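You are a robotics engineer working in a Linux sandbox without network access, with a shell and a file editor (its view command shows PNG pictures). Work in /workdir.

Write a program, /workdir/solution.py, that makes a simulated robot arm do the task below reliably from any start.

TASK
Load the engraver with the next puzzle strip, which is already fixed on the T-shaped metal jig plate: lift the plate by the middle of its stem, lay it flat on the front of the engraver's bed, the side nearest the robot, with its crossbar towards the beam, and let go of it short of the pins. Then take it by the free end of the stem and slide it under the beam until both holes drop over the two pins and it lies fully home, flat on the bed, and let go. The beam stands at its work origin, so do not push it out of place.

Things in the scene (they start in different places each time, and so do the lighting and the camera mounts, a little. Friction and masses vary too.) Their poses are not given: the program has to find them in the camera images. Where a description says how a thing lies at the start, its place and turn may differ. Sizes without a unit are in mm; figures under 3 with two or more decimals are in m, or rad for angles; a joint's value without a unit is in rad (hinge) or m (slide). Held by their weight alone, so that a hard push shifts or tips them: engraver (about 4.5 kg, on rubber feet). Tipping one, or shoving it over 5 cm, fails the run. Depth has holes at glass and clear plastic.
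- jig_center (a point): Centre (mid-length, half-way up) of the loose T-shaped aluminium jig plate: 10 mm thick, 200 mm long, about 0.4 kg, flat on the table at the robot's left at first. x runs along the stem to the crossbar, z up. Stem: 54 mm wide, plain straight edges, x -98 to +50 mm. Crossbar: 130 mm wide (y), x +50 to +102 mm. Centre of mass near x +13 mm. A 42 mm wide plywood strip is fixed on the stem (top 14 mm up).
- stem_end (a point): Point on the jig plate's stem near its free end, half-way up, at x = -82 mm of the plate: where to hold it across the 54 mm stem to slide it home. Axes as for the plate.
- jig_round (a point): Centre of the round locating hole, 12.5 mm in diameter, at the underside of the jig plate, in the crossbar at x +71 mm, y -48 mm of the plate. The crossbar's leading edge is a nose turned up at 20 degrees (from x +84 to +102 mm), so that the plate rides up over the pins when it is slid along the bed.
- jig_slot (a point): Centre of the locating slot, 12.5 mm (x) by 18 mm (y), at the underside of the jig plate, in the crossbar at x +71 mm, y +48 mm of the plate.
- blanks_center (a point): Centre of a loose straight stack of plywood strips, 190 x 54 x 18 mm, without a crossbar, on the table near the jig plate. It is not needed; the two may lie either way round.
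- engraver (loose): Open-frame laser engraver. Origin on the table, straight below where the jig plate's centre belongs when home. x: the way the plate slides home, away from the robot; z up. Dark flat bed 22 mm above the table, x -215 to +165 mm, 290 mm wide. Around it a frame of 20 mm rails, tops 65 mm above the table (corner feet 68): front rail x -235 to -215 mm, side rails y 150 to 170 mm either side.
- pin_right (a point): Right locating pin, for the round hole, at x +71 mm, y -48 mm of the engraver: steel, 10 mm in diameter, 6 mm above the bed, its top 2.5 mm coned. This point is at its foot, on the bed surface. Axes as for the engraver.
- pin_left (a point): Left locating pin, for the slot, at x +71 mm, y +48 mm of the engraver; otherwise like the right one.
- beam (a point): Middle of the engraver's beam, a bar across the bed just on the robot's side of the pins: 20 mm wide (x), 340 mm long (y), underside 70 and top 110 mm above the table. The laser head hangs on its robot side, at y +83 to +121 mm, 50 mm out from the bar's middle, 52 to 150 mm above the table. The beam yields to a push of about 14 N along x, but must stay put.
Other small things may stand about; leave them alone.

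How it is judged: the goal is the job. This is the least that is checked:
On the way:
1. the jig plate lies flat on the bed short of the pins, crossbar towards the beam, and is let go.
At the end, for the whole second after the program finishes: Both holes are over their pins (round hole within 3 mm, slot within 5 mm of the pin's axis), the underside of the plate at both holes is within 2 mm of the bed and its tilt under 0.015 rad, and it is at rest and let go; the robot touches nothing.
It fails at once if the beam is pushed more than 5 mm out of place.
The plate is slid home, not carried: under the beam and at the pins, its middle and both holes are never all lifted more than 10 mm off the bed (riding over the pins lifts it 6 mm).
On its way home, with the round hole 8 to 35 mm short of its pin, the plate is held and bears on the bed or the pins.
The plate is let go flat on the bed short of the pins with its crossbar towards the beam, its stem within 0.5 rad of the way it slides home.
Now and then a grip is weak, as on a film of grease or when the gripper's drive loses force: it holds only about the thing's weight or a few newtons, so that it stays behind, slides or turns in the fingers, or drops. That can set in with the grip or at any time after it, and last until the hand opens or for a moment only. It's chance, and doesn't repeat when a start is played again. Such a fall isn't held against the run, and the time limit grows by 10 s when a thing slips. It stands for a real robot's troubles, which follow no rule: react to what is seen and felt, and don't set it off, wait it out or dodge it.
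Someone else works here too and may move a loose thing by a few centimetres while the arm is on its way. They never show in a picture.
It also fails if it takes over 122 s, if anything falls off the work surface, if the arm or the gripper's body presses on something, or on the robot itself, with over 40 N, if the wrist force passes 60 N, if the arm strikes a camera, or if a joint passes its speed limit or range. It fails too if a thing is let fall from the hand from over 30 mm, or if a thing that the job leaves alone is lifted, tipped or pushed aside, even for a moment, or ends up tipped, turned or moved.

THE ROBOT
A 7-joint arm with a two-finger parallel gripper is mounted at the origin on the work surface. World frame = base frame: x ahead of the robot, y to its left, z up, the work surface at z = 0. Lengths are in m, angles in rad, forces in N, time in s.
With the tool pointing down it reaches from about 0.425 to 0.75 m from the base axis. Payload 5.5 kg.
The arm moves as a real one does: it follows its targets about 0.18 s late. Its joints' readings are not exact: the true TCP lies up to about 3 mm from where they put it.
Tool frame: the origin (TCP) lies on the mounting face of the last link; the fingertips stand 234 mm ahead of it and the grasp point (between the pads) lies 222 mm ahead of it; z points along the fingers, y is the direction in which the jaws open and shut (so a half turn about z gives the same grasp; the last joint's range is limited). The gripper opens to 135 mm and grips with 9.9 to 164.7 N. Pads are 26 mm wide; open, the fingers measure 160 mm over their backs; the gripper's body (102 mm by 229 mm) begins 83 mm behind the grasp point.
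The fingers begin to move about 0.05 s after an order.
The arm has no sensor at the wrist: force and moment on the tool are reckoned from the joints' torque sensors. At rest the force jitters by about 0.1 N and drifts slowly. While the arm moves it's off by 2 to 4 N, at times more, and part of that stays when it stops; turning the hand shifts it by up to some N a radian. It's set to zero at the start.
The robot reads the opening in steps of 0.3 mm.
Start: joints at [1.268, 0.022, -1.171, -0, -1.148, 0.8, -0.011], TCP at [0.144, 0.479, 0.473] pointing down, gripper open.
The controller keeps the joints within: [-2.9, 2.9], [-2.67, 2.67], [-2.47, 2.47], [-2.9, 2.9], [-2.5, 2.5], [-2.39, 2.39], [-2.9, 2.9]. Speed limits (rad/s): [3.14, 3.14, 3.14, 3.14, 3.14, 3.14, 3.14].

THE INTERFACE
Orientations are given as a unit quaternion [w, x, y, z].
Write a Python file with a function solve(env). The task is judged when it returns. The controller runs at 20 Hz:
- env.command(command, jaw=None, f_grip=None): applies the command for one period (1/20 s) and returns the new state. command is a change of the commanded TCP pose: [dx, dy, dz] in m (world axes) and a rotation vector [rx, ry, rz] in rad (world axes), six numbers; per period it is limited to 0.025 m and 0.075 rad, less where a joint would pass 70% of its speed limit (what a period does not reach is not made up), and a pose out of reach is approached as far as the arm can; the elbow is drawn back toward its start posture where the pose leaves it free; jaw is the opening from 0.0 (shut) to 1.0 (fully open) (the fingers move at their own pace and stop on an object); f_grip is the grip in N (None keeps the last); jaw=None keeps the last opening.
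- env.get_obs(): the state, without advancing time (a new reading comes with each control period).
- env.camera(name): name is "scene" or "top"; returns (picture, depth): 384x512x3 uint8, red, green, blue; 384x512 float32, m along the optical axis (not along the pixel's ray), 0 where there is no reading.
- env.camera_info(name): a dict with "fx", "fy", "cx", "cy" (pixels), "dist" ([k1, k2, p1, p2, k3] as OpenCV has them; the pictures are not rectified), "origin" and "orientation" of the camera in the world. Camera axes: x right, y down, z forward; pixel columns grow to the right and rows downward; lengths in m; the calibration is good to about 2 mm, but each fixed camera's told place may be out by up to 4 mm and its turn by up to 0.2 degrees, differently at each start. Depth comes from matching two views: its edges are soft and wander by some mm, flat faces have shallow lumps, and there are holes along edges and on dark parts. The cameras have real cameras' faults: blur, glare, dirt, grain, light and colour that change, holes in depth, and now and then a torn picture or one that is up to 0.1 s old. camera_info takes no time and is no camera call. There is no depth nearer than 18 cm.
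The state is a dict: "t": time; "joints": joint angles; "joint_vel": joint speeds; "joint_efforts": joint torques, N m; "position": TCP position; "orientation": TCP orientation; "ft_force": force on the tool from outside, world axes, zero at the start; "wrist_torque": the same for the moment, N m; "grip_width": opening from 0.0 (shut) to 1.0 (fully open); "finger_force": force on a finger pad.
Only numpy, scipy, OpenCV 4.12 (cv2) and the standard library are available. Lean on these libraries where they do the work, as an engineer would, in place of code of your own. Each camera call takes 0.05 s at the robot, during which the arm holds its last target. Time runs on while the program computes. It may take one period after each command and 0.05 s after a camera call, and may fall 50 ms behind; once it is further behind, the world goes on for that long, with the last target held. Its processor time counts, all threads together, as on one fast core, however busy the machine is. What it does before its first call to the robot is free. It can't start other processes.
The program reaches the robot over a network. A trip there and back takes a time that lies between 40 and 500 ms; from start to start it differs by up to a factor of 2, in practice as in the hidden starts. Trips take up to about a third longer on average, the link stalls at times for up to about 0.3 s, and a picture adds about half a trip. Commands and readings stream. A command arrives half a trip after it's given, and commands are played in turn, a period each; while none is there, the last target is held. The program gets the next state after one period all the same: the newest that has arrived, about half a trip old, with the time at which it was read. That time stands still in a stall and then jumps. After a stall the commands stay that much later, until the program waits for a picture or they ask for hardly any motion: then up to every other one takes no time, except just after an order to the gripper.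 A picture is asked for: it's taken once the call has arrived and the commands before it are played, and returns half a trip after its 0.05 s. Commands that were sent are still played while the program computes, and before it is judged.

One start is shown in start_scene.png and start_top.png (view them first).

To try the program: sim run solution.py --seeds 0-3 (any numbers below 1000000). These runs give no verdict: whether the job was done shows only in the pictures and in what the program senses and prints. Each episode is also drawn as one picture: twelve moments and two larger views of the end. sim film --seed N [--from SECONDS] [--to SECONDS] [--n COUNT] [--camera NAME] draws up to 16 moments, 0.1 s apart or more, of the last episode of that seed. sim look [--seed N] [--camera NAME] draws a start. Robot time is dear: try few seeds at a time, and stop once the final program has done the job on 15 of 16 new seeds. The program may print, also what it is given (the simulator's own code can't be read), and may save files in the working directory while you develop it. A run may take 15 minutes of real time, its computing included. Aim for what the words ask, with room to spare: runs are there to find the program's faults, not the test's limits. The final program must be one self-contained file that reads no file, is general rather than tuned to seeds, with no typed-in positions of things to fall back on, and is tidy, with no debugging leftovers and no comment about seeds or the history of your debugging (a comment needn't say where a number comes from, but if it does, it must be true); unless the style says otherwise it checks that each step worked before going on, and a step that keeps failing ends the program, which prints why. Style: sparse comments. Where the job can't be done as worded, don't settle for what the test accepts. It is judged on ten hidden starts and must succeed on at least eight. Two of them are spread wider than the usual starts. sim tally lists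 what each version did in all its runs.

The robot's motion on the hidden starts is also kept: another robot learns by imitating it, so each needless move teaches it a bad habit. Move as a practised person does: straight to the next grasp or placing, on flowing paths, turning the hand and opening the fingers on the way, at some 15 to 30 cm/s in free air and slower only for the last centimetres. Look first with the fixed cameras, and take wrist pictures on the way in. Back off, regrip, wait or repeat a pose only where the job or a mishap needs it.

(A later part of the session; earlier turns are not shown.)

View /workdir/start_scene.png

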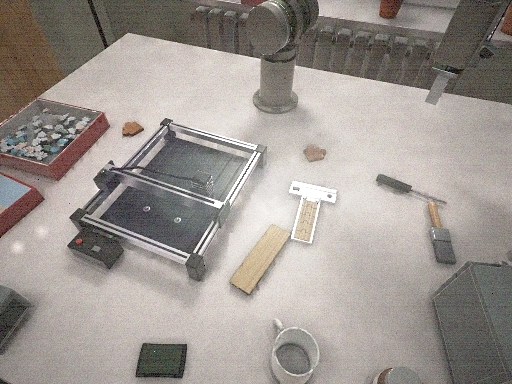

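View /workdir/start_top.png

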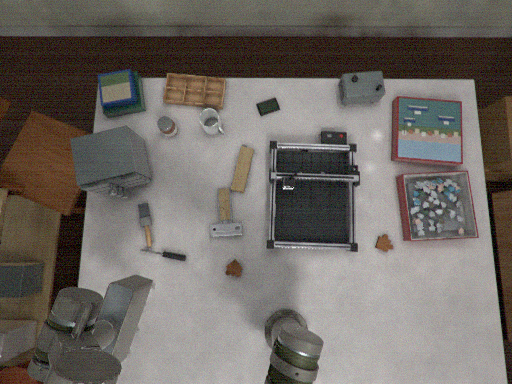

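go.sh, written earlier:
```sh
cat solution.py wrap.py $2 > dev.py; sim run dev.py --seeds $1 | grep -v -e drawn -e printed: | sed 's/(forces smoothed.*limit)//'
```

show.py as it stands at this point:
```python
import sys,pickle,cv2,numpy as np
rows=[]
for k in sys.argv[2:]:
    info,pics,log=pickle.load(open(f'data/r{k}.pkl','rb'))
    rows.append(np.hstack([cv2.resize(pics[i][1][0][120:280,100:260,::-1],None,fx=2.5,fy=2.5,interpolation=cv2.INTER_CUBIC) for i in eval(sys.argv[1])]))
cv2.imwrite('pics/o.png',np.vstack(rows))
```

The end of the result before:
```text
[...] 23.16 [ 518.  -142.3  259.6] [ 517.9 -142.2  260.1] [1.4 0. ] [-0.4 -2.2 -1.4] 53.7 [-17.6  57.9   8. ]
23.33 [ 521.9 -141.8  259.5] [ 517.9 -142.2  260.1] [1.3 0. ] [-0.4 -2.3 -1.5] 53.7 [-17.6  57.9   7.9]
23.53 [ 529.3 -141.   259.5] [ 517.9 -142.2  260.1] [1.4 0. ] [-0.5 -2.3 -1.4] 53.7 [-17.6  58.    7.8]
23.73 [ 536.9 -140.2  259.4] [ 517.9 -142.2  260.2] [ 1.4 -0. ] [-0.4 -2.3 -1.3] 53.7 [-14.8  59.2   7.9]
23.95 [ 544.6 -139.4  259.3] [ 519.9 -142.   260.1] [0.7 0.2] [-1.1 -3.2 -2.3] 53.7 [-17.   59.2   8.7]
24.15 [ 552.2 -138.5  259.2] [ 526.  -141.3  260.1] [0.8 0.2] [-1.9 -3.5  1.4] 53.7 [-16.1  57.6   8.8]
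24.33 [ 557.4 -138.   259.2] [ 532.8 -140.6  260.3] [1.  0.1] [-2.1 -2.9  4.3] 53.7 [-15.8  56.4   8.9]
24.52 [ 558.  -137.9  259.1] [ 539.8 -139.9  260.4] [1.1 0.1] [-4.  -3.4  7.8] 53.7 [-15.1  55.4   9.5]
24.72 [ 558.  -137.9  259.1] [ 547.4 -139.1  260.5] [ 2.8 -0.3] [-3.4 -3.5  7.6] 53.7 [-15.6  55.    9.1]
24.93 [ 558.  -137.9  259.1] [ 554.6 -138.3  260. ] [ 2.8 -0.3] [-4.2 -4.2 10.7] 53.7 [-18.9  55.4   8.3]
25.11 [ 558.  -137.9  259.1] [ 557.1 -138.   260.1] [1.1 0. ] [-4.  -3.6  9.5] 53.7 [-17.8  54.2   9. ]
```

```bash
cd /workdir; sim run solution.py --seeds 100-115 | grep -v printed: | sed 's/(forces smoothed.*limit)//'; sim tally | tail -2
```

```text
seed 100: ran (22.76 s, 1.77 s of it while the program computed)
  peaks : {'wrist_N': 13.34, 'joint_speed': 0.44}
    the plate is home
seed 101: ran (22.56 s, 1.77 s of it while the program computed)
  peaks : {'wrist_N': 12.51, 'joint_speed': 0.44}
    the plate is home
seed 102: ran (24.07 s, 1.77 s of it while the program computed)
  peaks : {'wrist_N': 14.19, 'joint_speed': 0.54}; upsets: ['jig was moved 26 mm at 3.5 s']
    the plate is home
seed 103: ran (23.43 s, 1.78 s of it while the program computed)
  peaks : {'wrist_N': 12.67, 'joint_speed': 0.52}; upsets: ['jig was moved 18 mm at 3.3 s']
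    the plate is home
seed 104: ran (23.34 s, 1.73 s of it while the program computed)
  peaks : {'wrist_N': 25.25, 'joint_speed': 0.54}
    the plate is home
seed 105: ran (30.12 s, 2.01 s of it while the program computed)
  peaks : {'wrist_N': 8.76, 'joint_speed': 0.53}; upsets: ['jig was moved 29 mm at 3.5 s']
    the plate has not dropped over the pins
    the plate is home
seed 106: ran (27.87 s, 1.97 s of it while the program computed)
  peaks : {'wrist_N': 8.9, 'joint_speed': 0.44}
    the plate has not dropped over the pins
    the plate is home
seed 107: ran (21.2 s, 1.76 s of it while the program computed)
  peaks : {'wrist_N': 10.21, 'joint_speed': 0.46}
    the plate is home
seed 108: ran (23.73 s, 1.7 s of it while the program computed)
  peaks : {'wrist_N': 15.01, 'joint_speed': 0.53}; upsets: ['jig was moved 27 mm at 3.2 s']
    the plate is home
seed 109: ran (28.82 s, 2.02 s of it while the program computed)
  peaks : {'wrist_N': 14.24, 'joint_speed': 0.36}
    the plate slipped out of the fingers; trying again
    the plate is home
seed 110: ran (22.1 s, 1.72 s of it while the program computed)
  peaks : {'wrist_N': 10.92, 'joint_speed': 0.48}
    the plate is home
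seed 111: ran (22.75 s, 1.7 s of it while the program computed)
  peaks : {'wrist_N': 10.15, 'joint_speed': 0.42}
    the plate is home
seed 112: ran (33.27 s, 2.23 s of it while the program computed)
  peaks : {'wrist_N': 11.97, 'joint_speed': 0.49}
    the plate slipped out of the fingers; trying again
    the plate slipped out of the fingers; trying again
    the plate is home
seed 113: ran (22.16 s, 1.77 s of it while the program computed)
  peaks : {'wrist_N': 9.98, 'joint_speed': 0.44}
    the plate is home
seed 114: ran (21.73 s, 1.74 s of it while the program computed)
  peaks : {'wrist_N': 12.36, 'joint_speed': 0.34}
    the plate is home
seed 115: ran (22.58 s, 1.72 s of it while the program computed)
  peaks : {'wrist_N': 10.09, 'joint_speed': 0.44}
    the plate is home
seed 100 drawn, picture: /workdir/pics/film_91_100.png
seed 101 drawn, picture: /workdir/pics/film_91_101.png
seed 102 drawn, picture: /workdir/pics/film_91_102.png
seed 103 drawn, picture: /workdir/pics/film_91_103.png
seed 104 drawn, picture: /workdir/pics/film_91_104.png
seed 105 drawn, picture: /workdir/pics/film_91_105.png
seed 106 drawn, picture: /workdir/pics/film_91_106.png
seed 107 drawn, picture: /workdir/pics/film_91_107.png
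seed 108 drawn, picture: /workdir/pics/film_91_108.png
seed 109 drawn, picture: /workdir/pics/film_91_109.png
seed 110 drawn, picture: /workdir/pics/film_91_110.png
seed 111 drawn, picture: /workdir/pics/film_91_111.png
seed 112 drawn, picture: /workdir/pics/film_91_112.png
seed 113 drawn, picture: /workdir/pics/film_91_113.png
seed 114 drawn, picture: /workdir/pics/film_91_114.png
seed 115 drawn, picture: /workdir/pics/film_91_115.png
16 run
version 18, dev.py: 3 runs, on seeds 25,31-32; peak wrist force 22 N, highest fall 0 mm, largest shift of a thing to be left alone 0 mm
version 19, solution.py as it stands: 16 runs, on seeds 100-115; peak wrist force 25 N, highest fall 0 mm, largest shift of a thing to be left alone 3 mm
```

```bash
cd /workdir; python3 - <<'E'
import cv2,numpy as np
A=[];B=[]
for s in range(100,116):
    I=cv2.imread(f'pics/film_91_{s}.png')
    a=cv2.resize(I[835:1005,700:900],None,fx=2.2,fy=2.2,interpolation=cv2.INTER_CUBIC); cv2.putText(a,str(s),(5,20),0,.7,(0,0,255),2); A.append(a)
    t=lambda k:I[k//4*225:k//4*225+225,k%4*300:k%4*300+300][65:205,130:270]
    b=cv2.resize(np.hstack([t(0),t(2),np.clip(cv2.absdiff(t(0),t(11)).astype(int)*6,0,255).astype(np.uint8)]),None,fx=1.55,fy=1.55,interpolation=cv2.INTER_CUBIC); cv2.putText(b,str(s),(5,20),0,.7,(0,0,255),2); B.append(b)
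B+=[B[0]*0]*2
cv2.imwrite('pics/o.png',np.vstack([np.hstack(A[i:i+4]) for i in range(0,16,4)]))
cv2.imwrite('pics/o2.png',np.vstack([np.hstack(B[i:i+3]) for i in range(0,18,3)]))
E
```

View /workdir/pics/o.png

View /workdir/pics/o2.png

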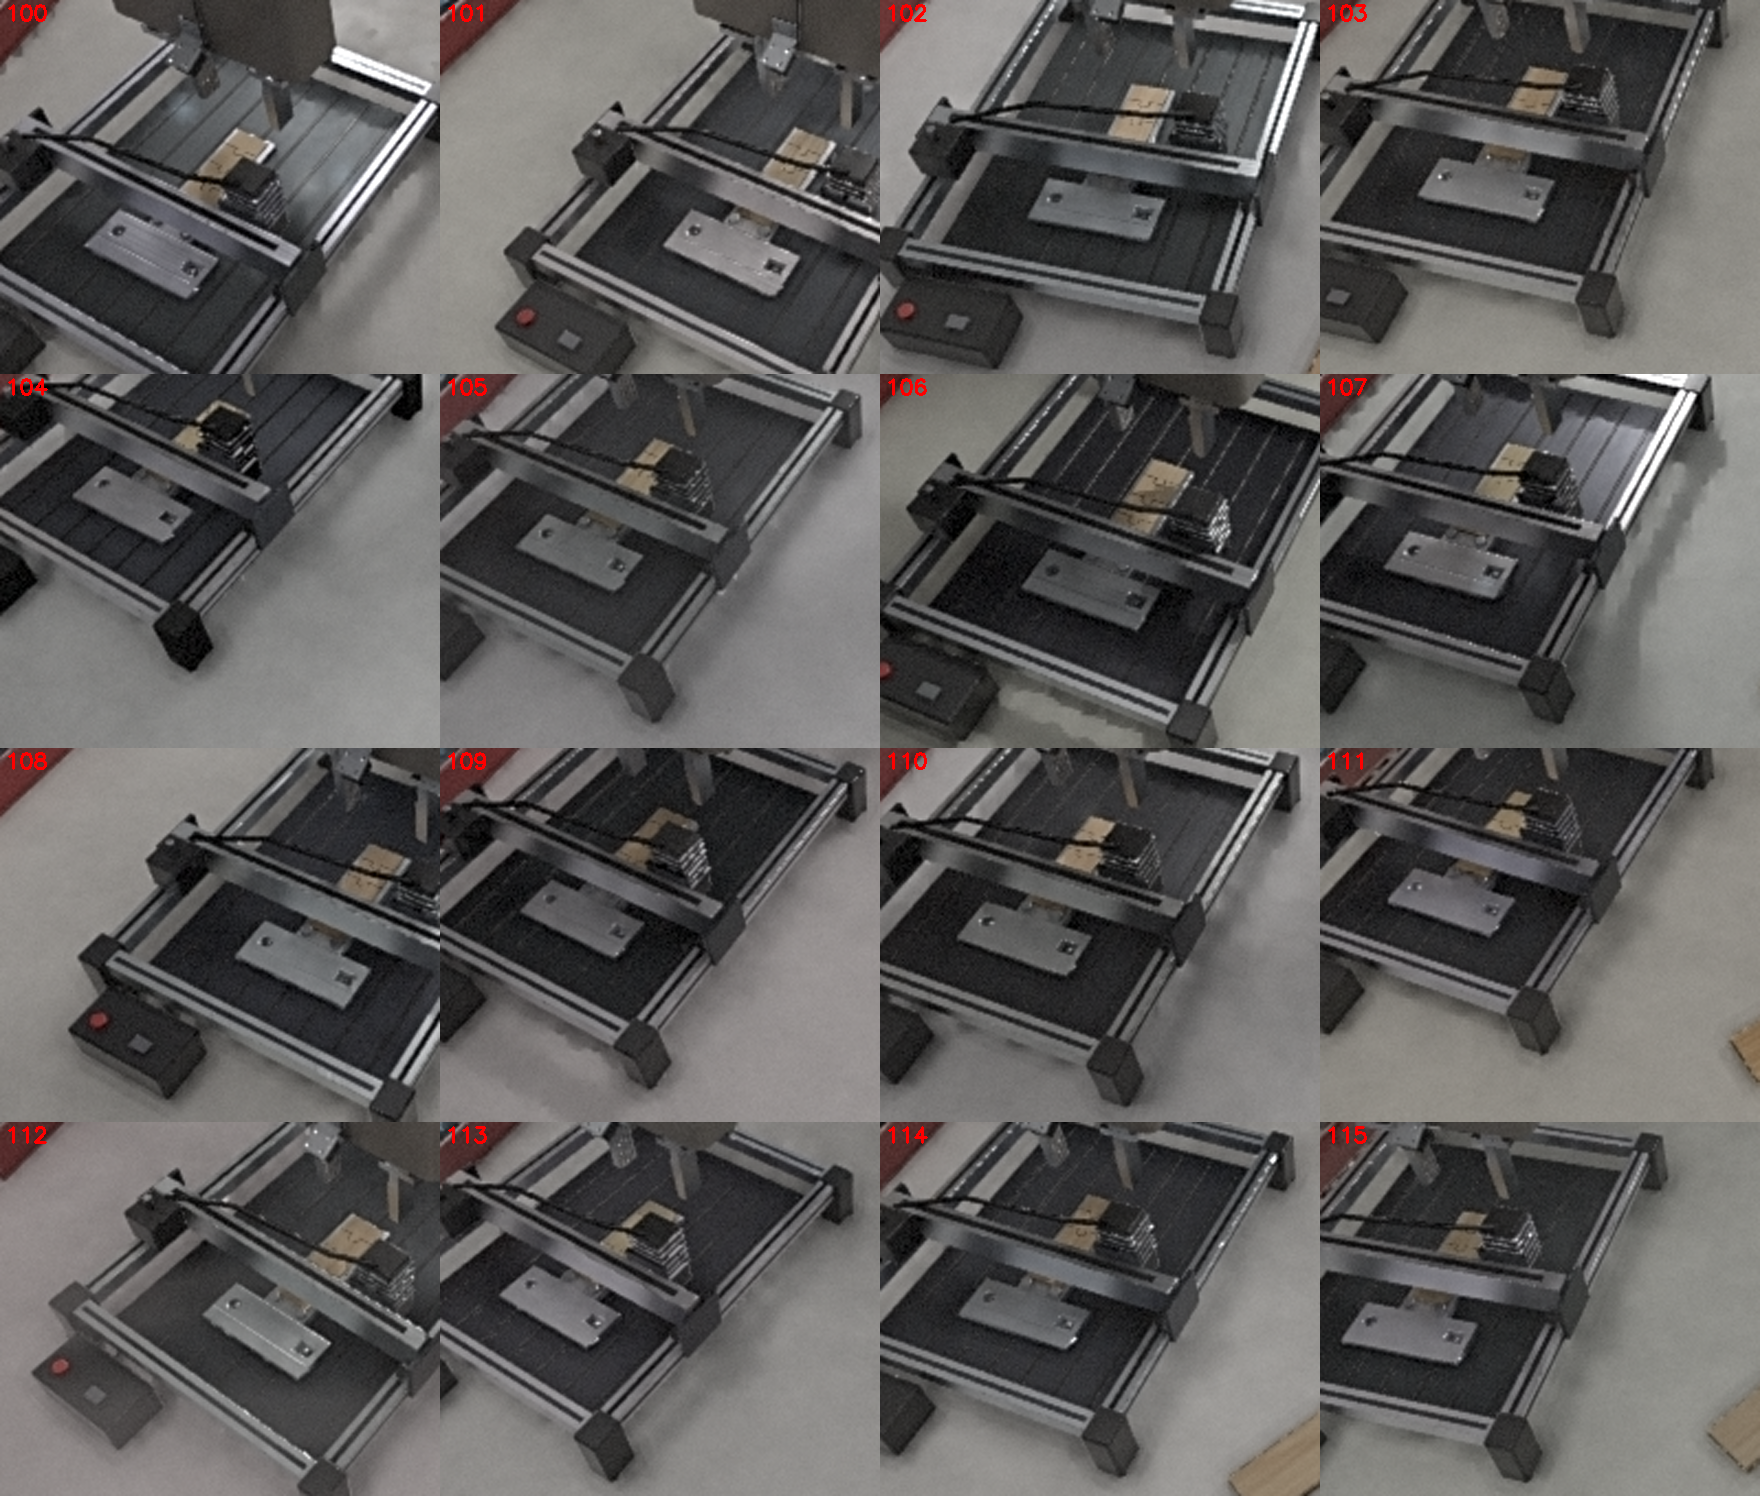

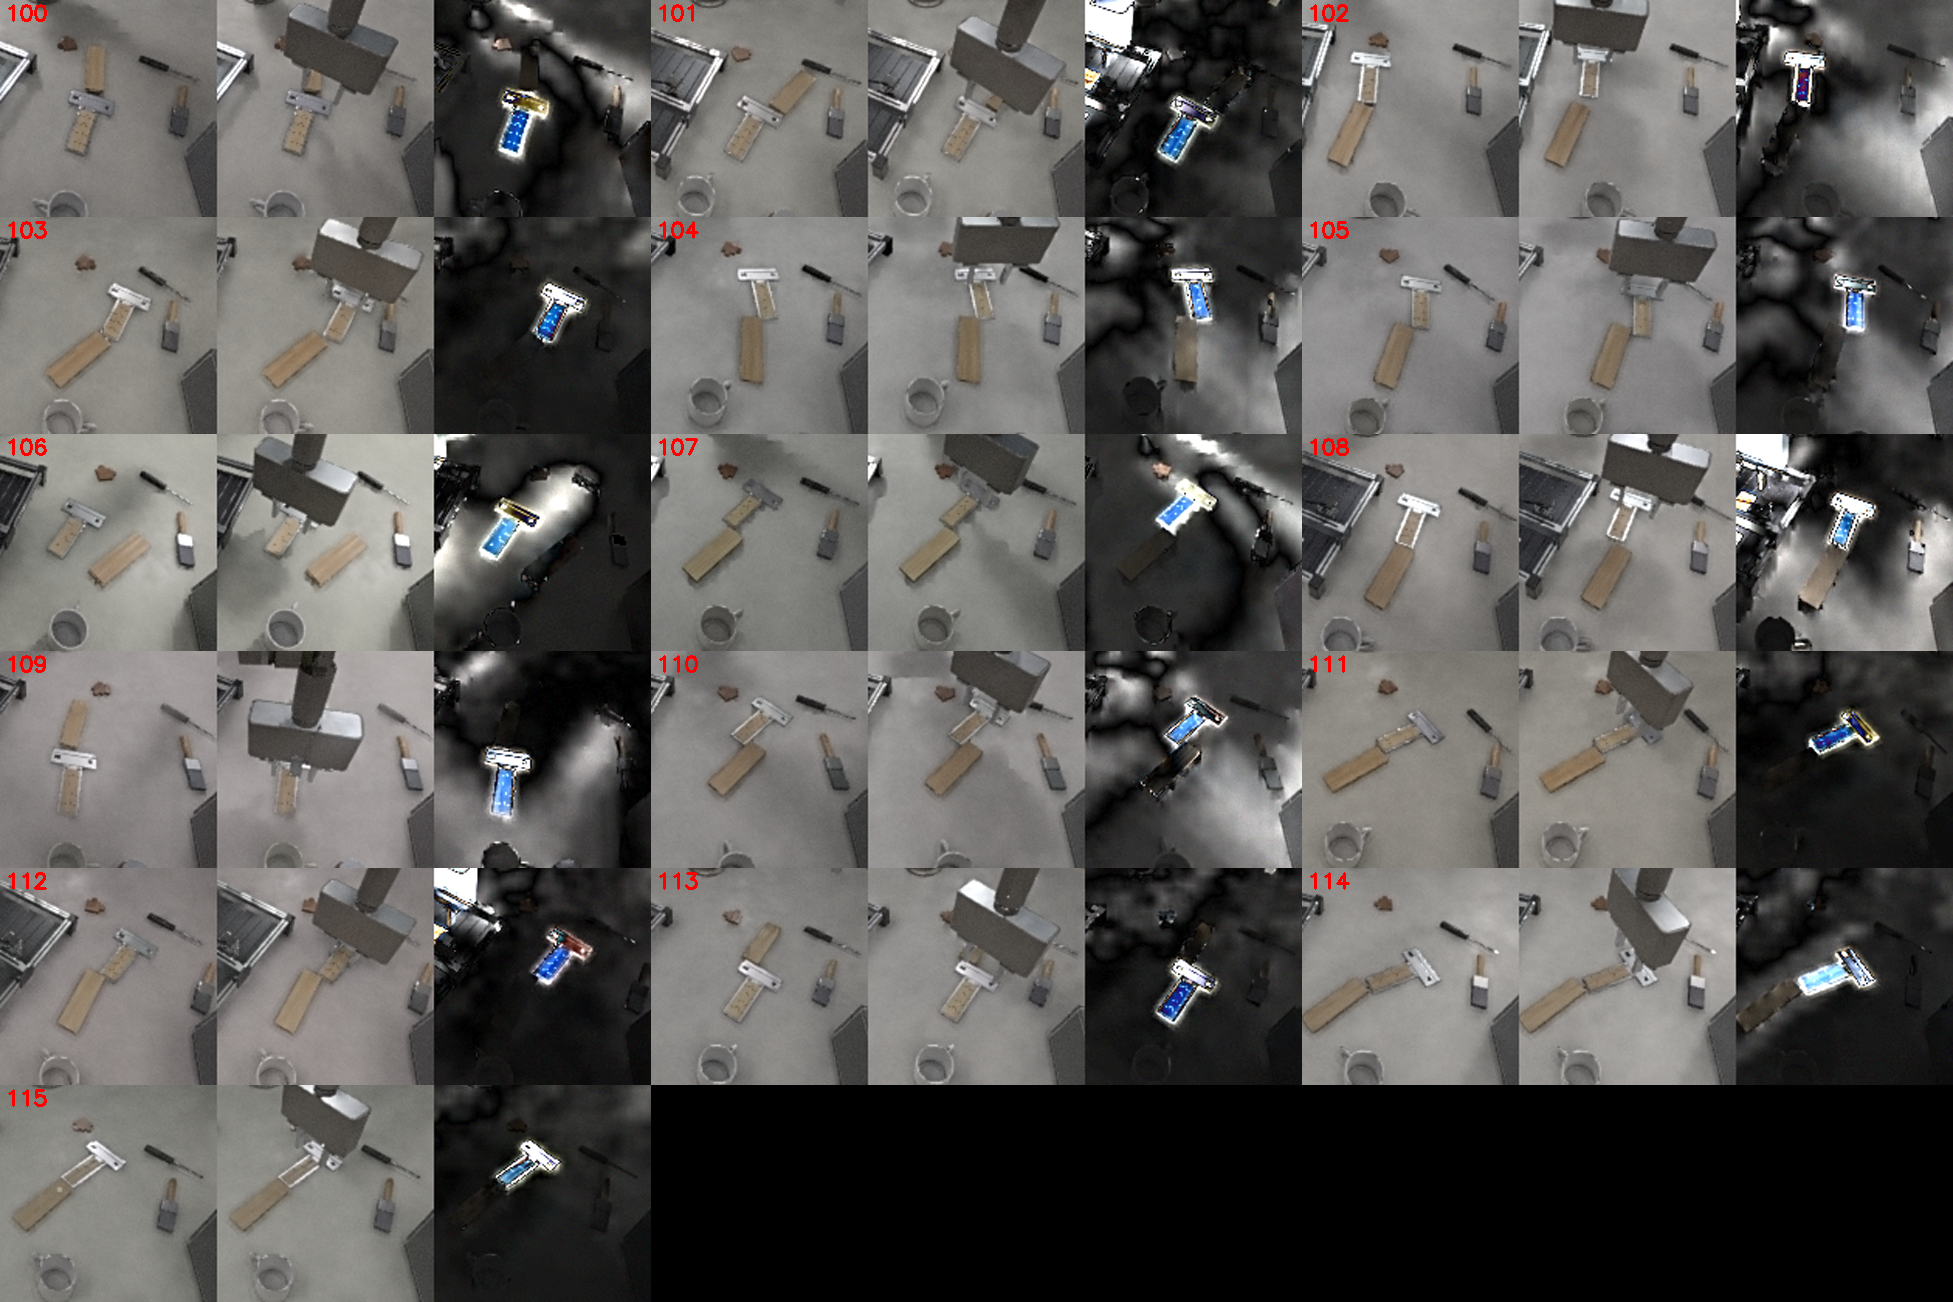

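```bash
cd /workdir; a=$(sim film --seed 105 --from 17.5 --to 27 --n 8 | awk '{print $2}'); b=$(sim film --seed 106 --from 16.5 --to 25.5 --n 8| awk '{print $2}'); python3 - $a $b <<'E'
import cv2,sys,numpy as np
R=[]
for f in sys.argv[1:]:
    I=cv2.imread(f); w=I.shape[1]//4; h=w*3//4
    for r in range(2): R.append(np.hstack([cv2.resize(I[r*h+h//4:r*h+h*3//4,c*w+w//6:c*w+w*13//24],(400,400),interpolation=cv2.INTER_CUBIC) for c in range(4)]))
cv2.imwrite('pics/o.png',np.vstack(R))
E
grep -nE "seed|open\(|pickle|say\(" solution.py; wc -l solution.py; mkdir -p dev && mv cap.py kin.py viz.py ortho.py t?.py rp.py show.py wrap.py inj.py ed.py dev.py go.sh data dev/; ls
```

View /workdir/pics/o.png

```text
883 solution.py
dev
pics
solution.py
start_scene.png
start_top.png
```

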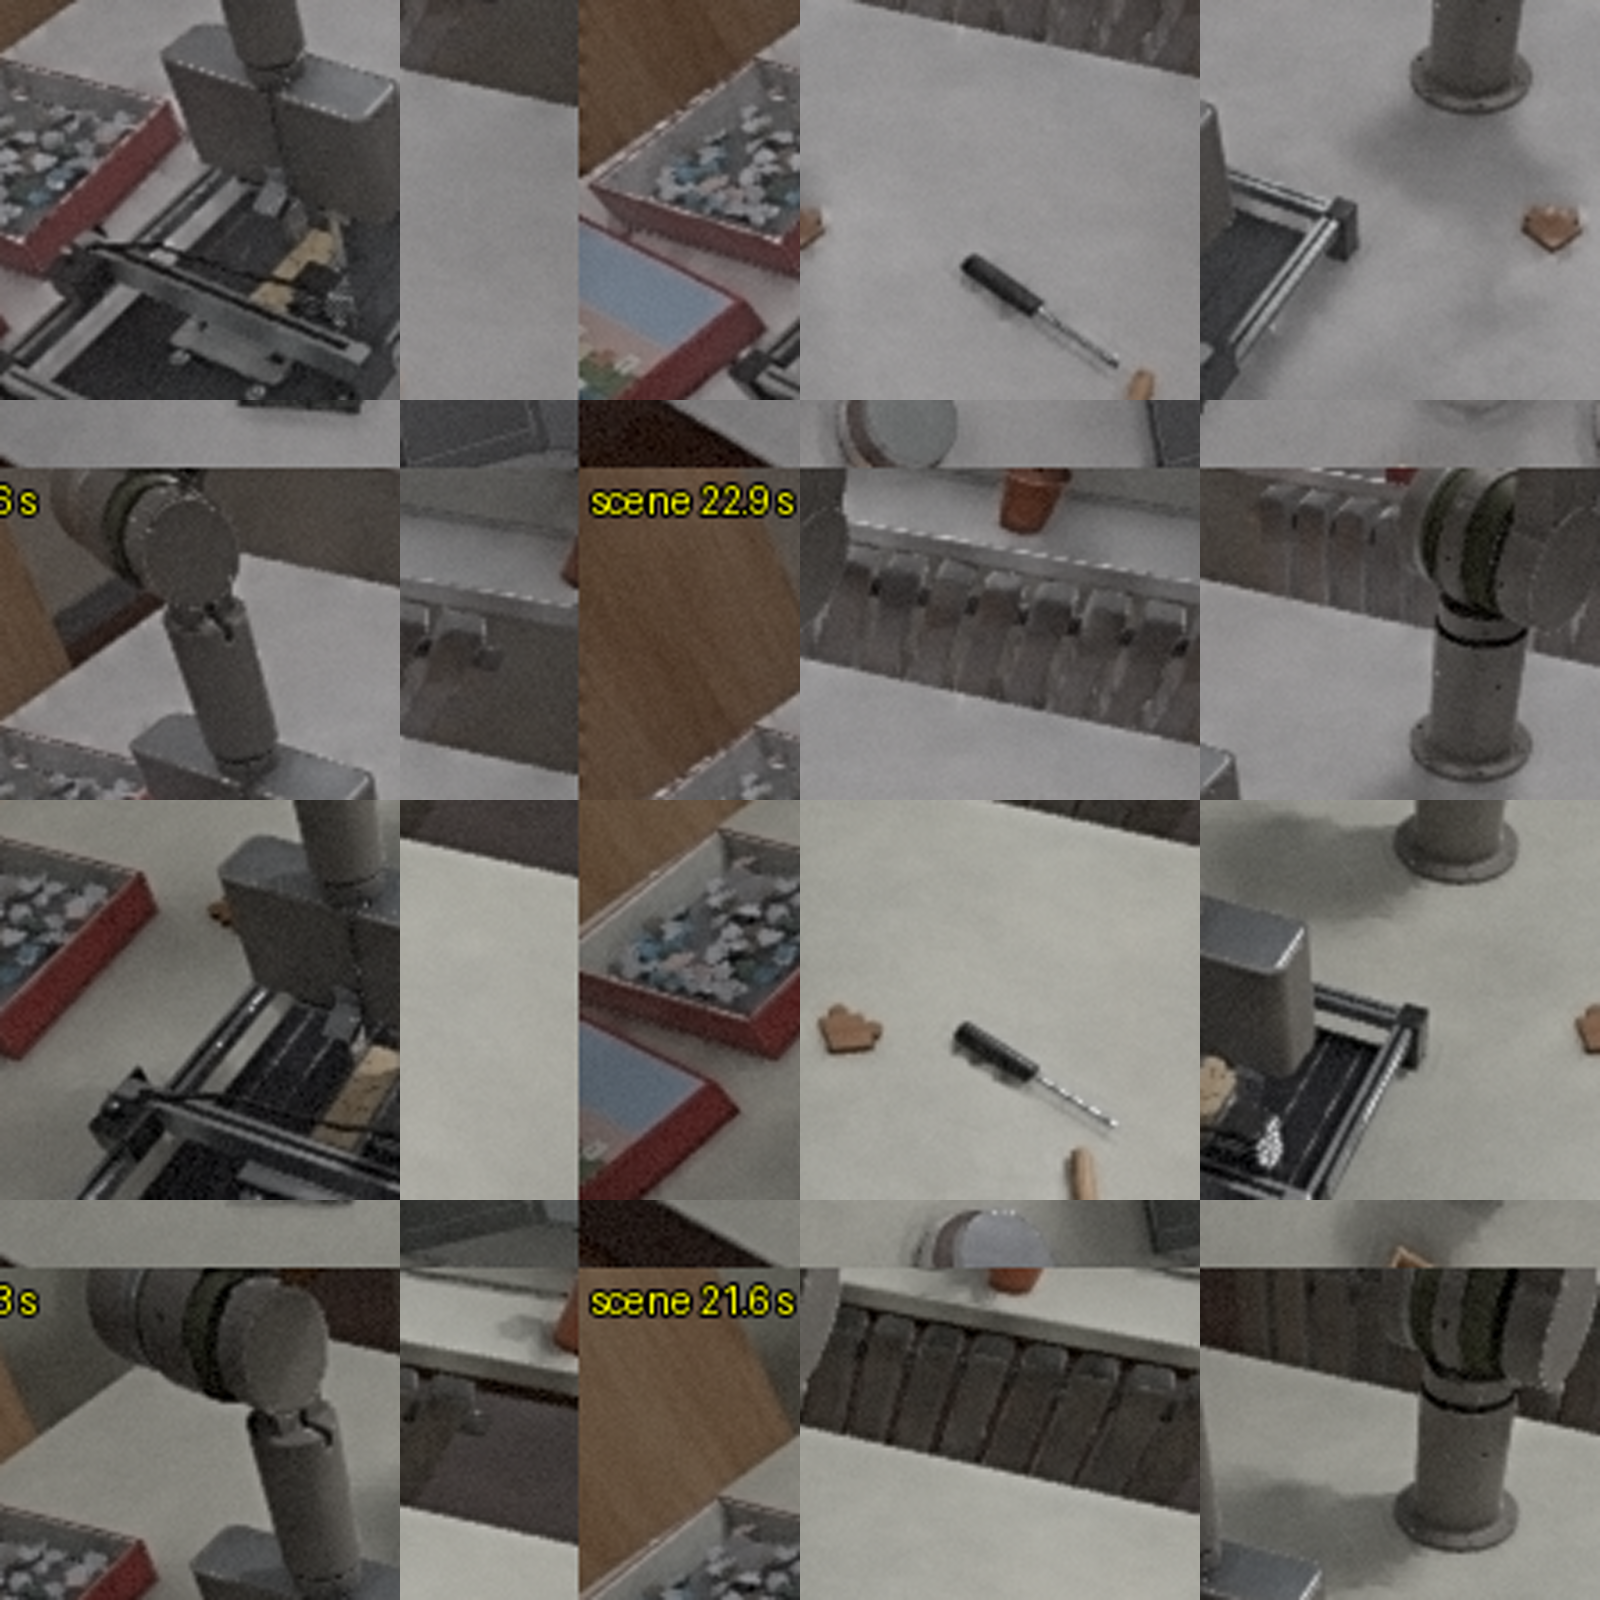

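```bash
cd /workdir; python3 - pics/part_*_105.png pics/part_*_106.png <<'E'
import cv2,sys,numpy as np
R=[]
for f in sys.argv[1:]:
    I=cv2.imread(f)
    R+=[cv2.resize(I[k//3*300+90:k//3*300+210,k%3*400+65:k%3*400+185],(360,360),interpolation=cv2.INTER_CUBIC) for k in range(8)]
cv2.imwrite('pics/o.png',np.vstack([np.hstack(R[i:i+4]) for i in range(0,16,4)]))
E
sim tally | tail -1
```

View /workdir/pics/o.png

```text
version 19, solution.py as it stands: 16 runs, on seeds 100-115; peak wrist force 25 N, highest fall 0 mm, largest shift of a thing to be left alone 3 mm
```

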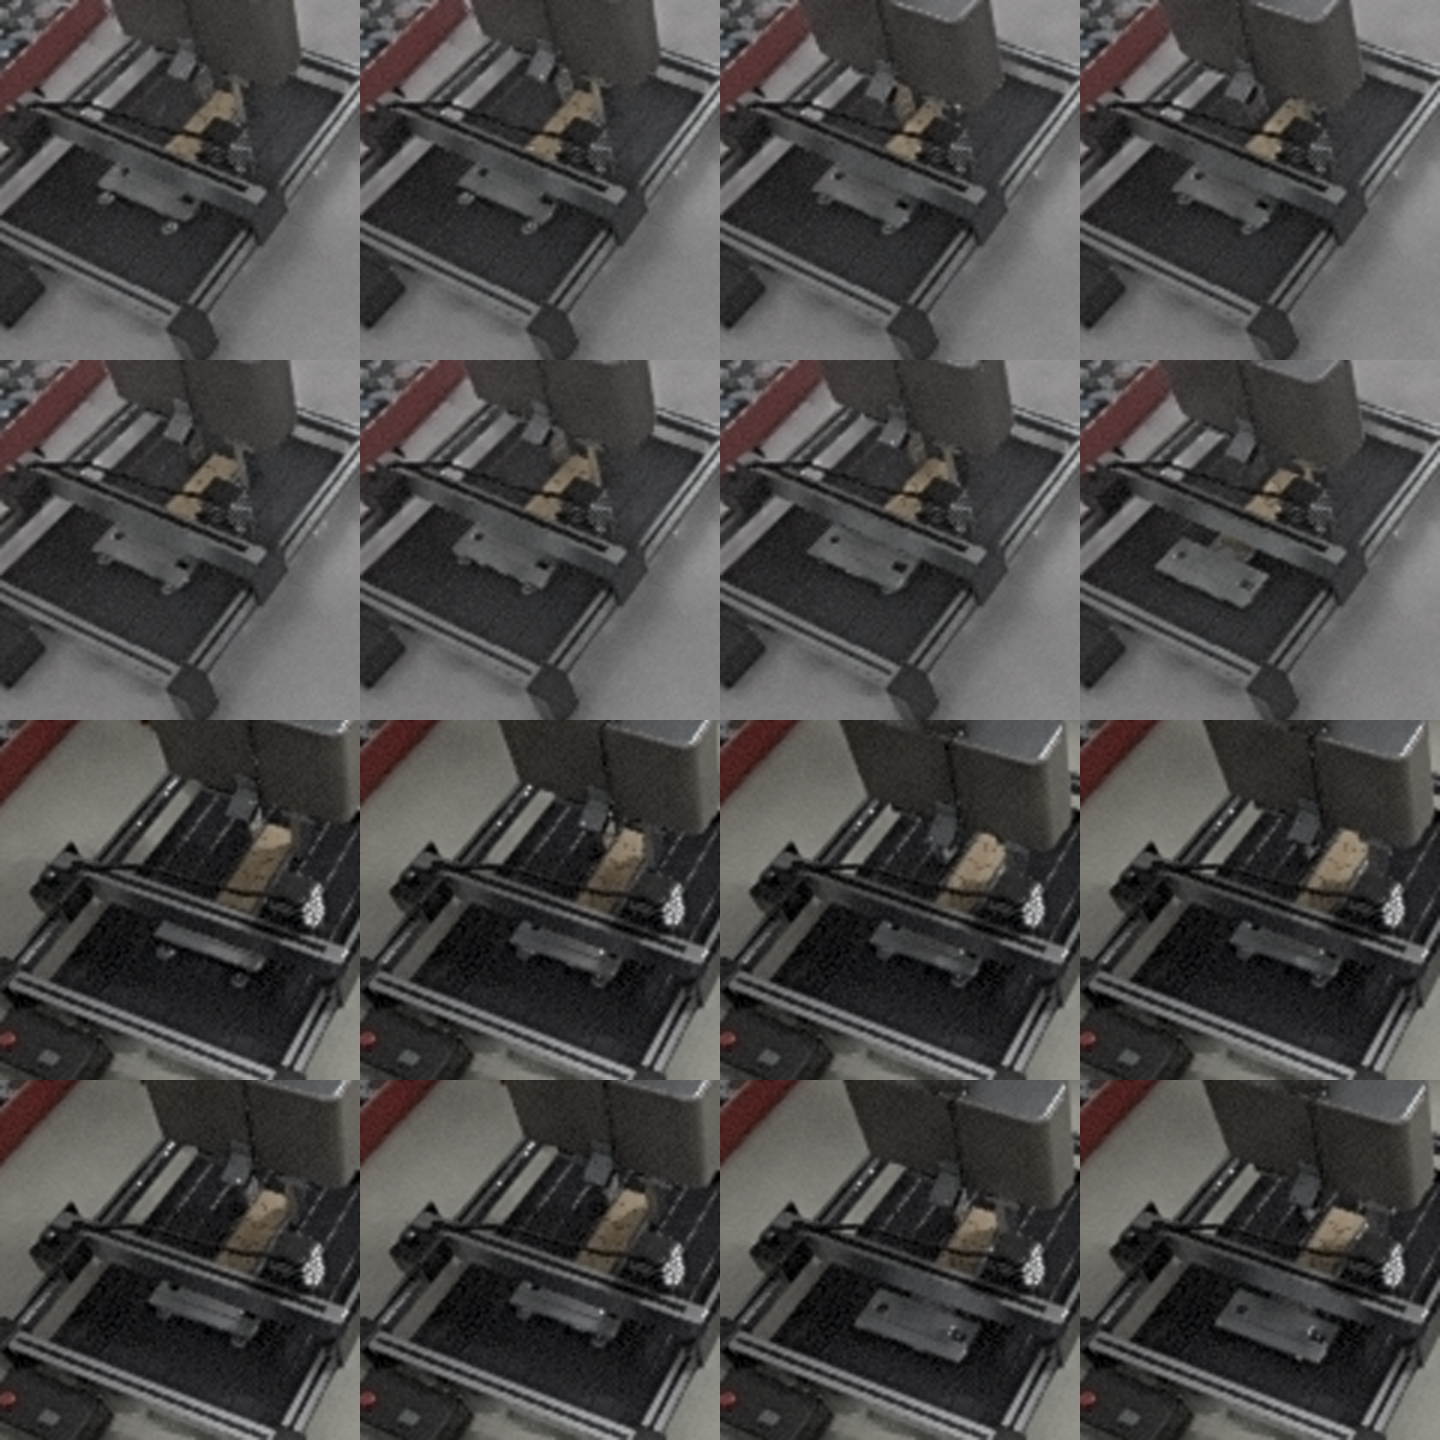

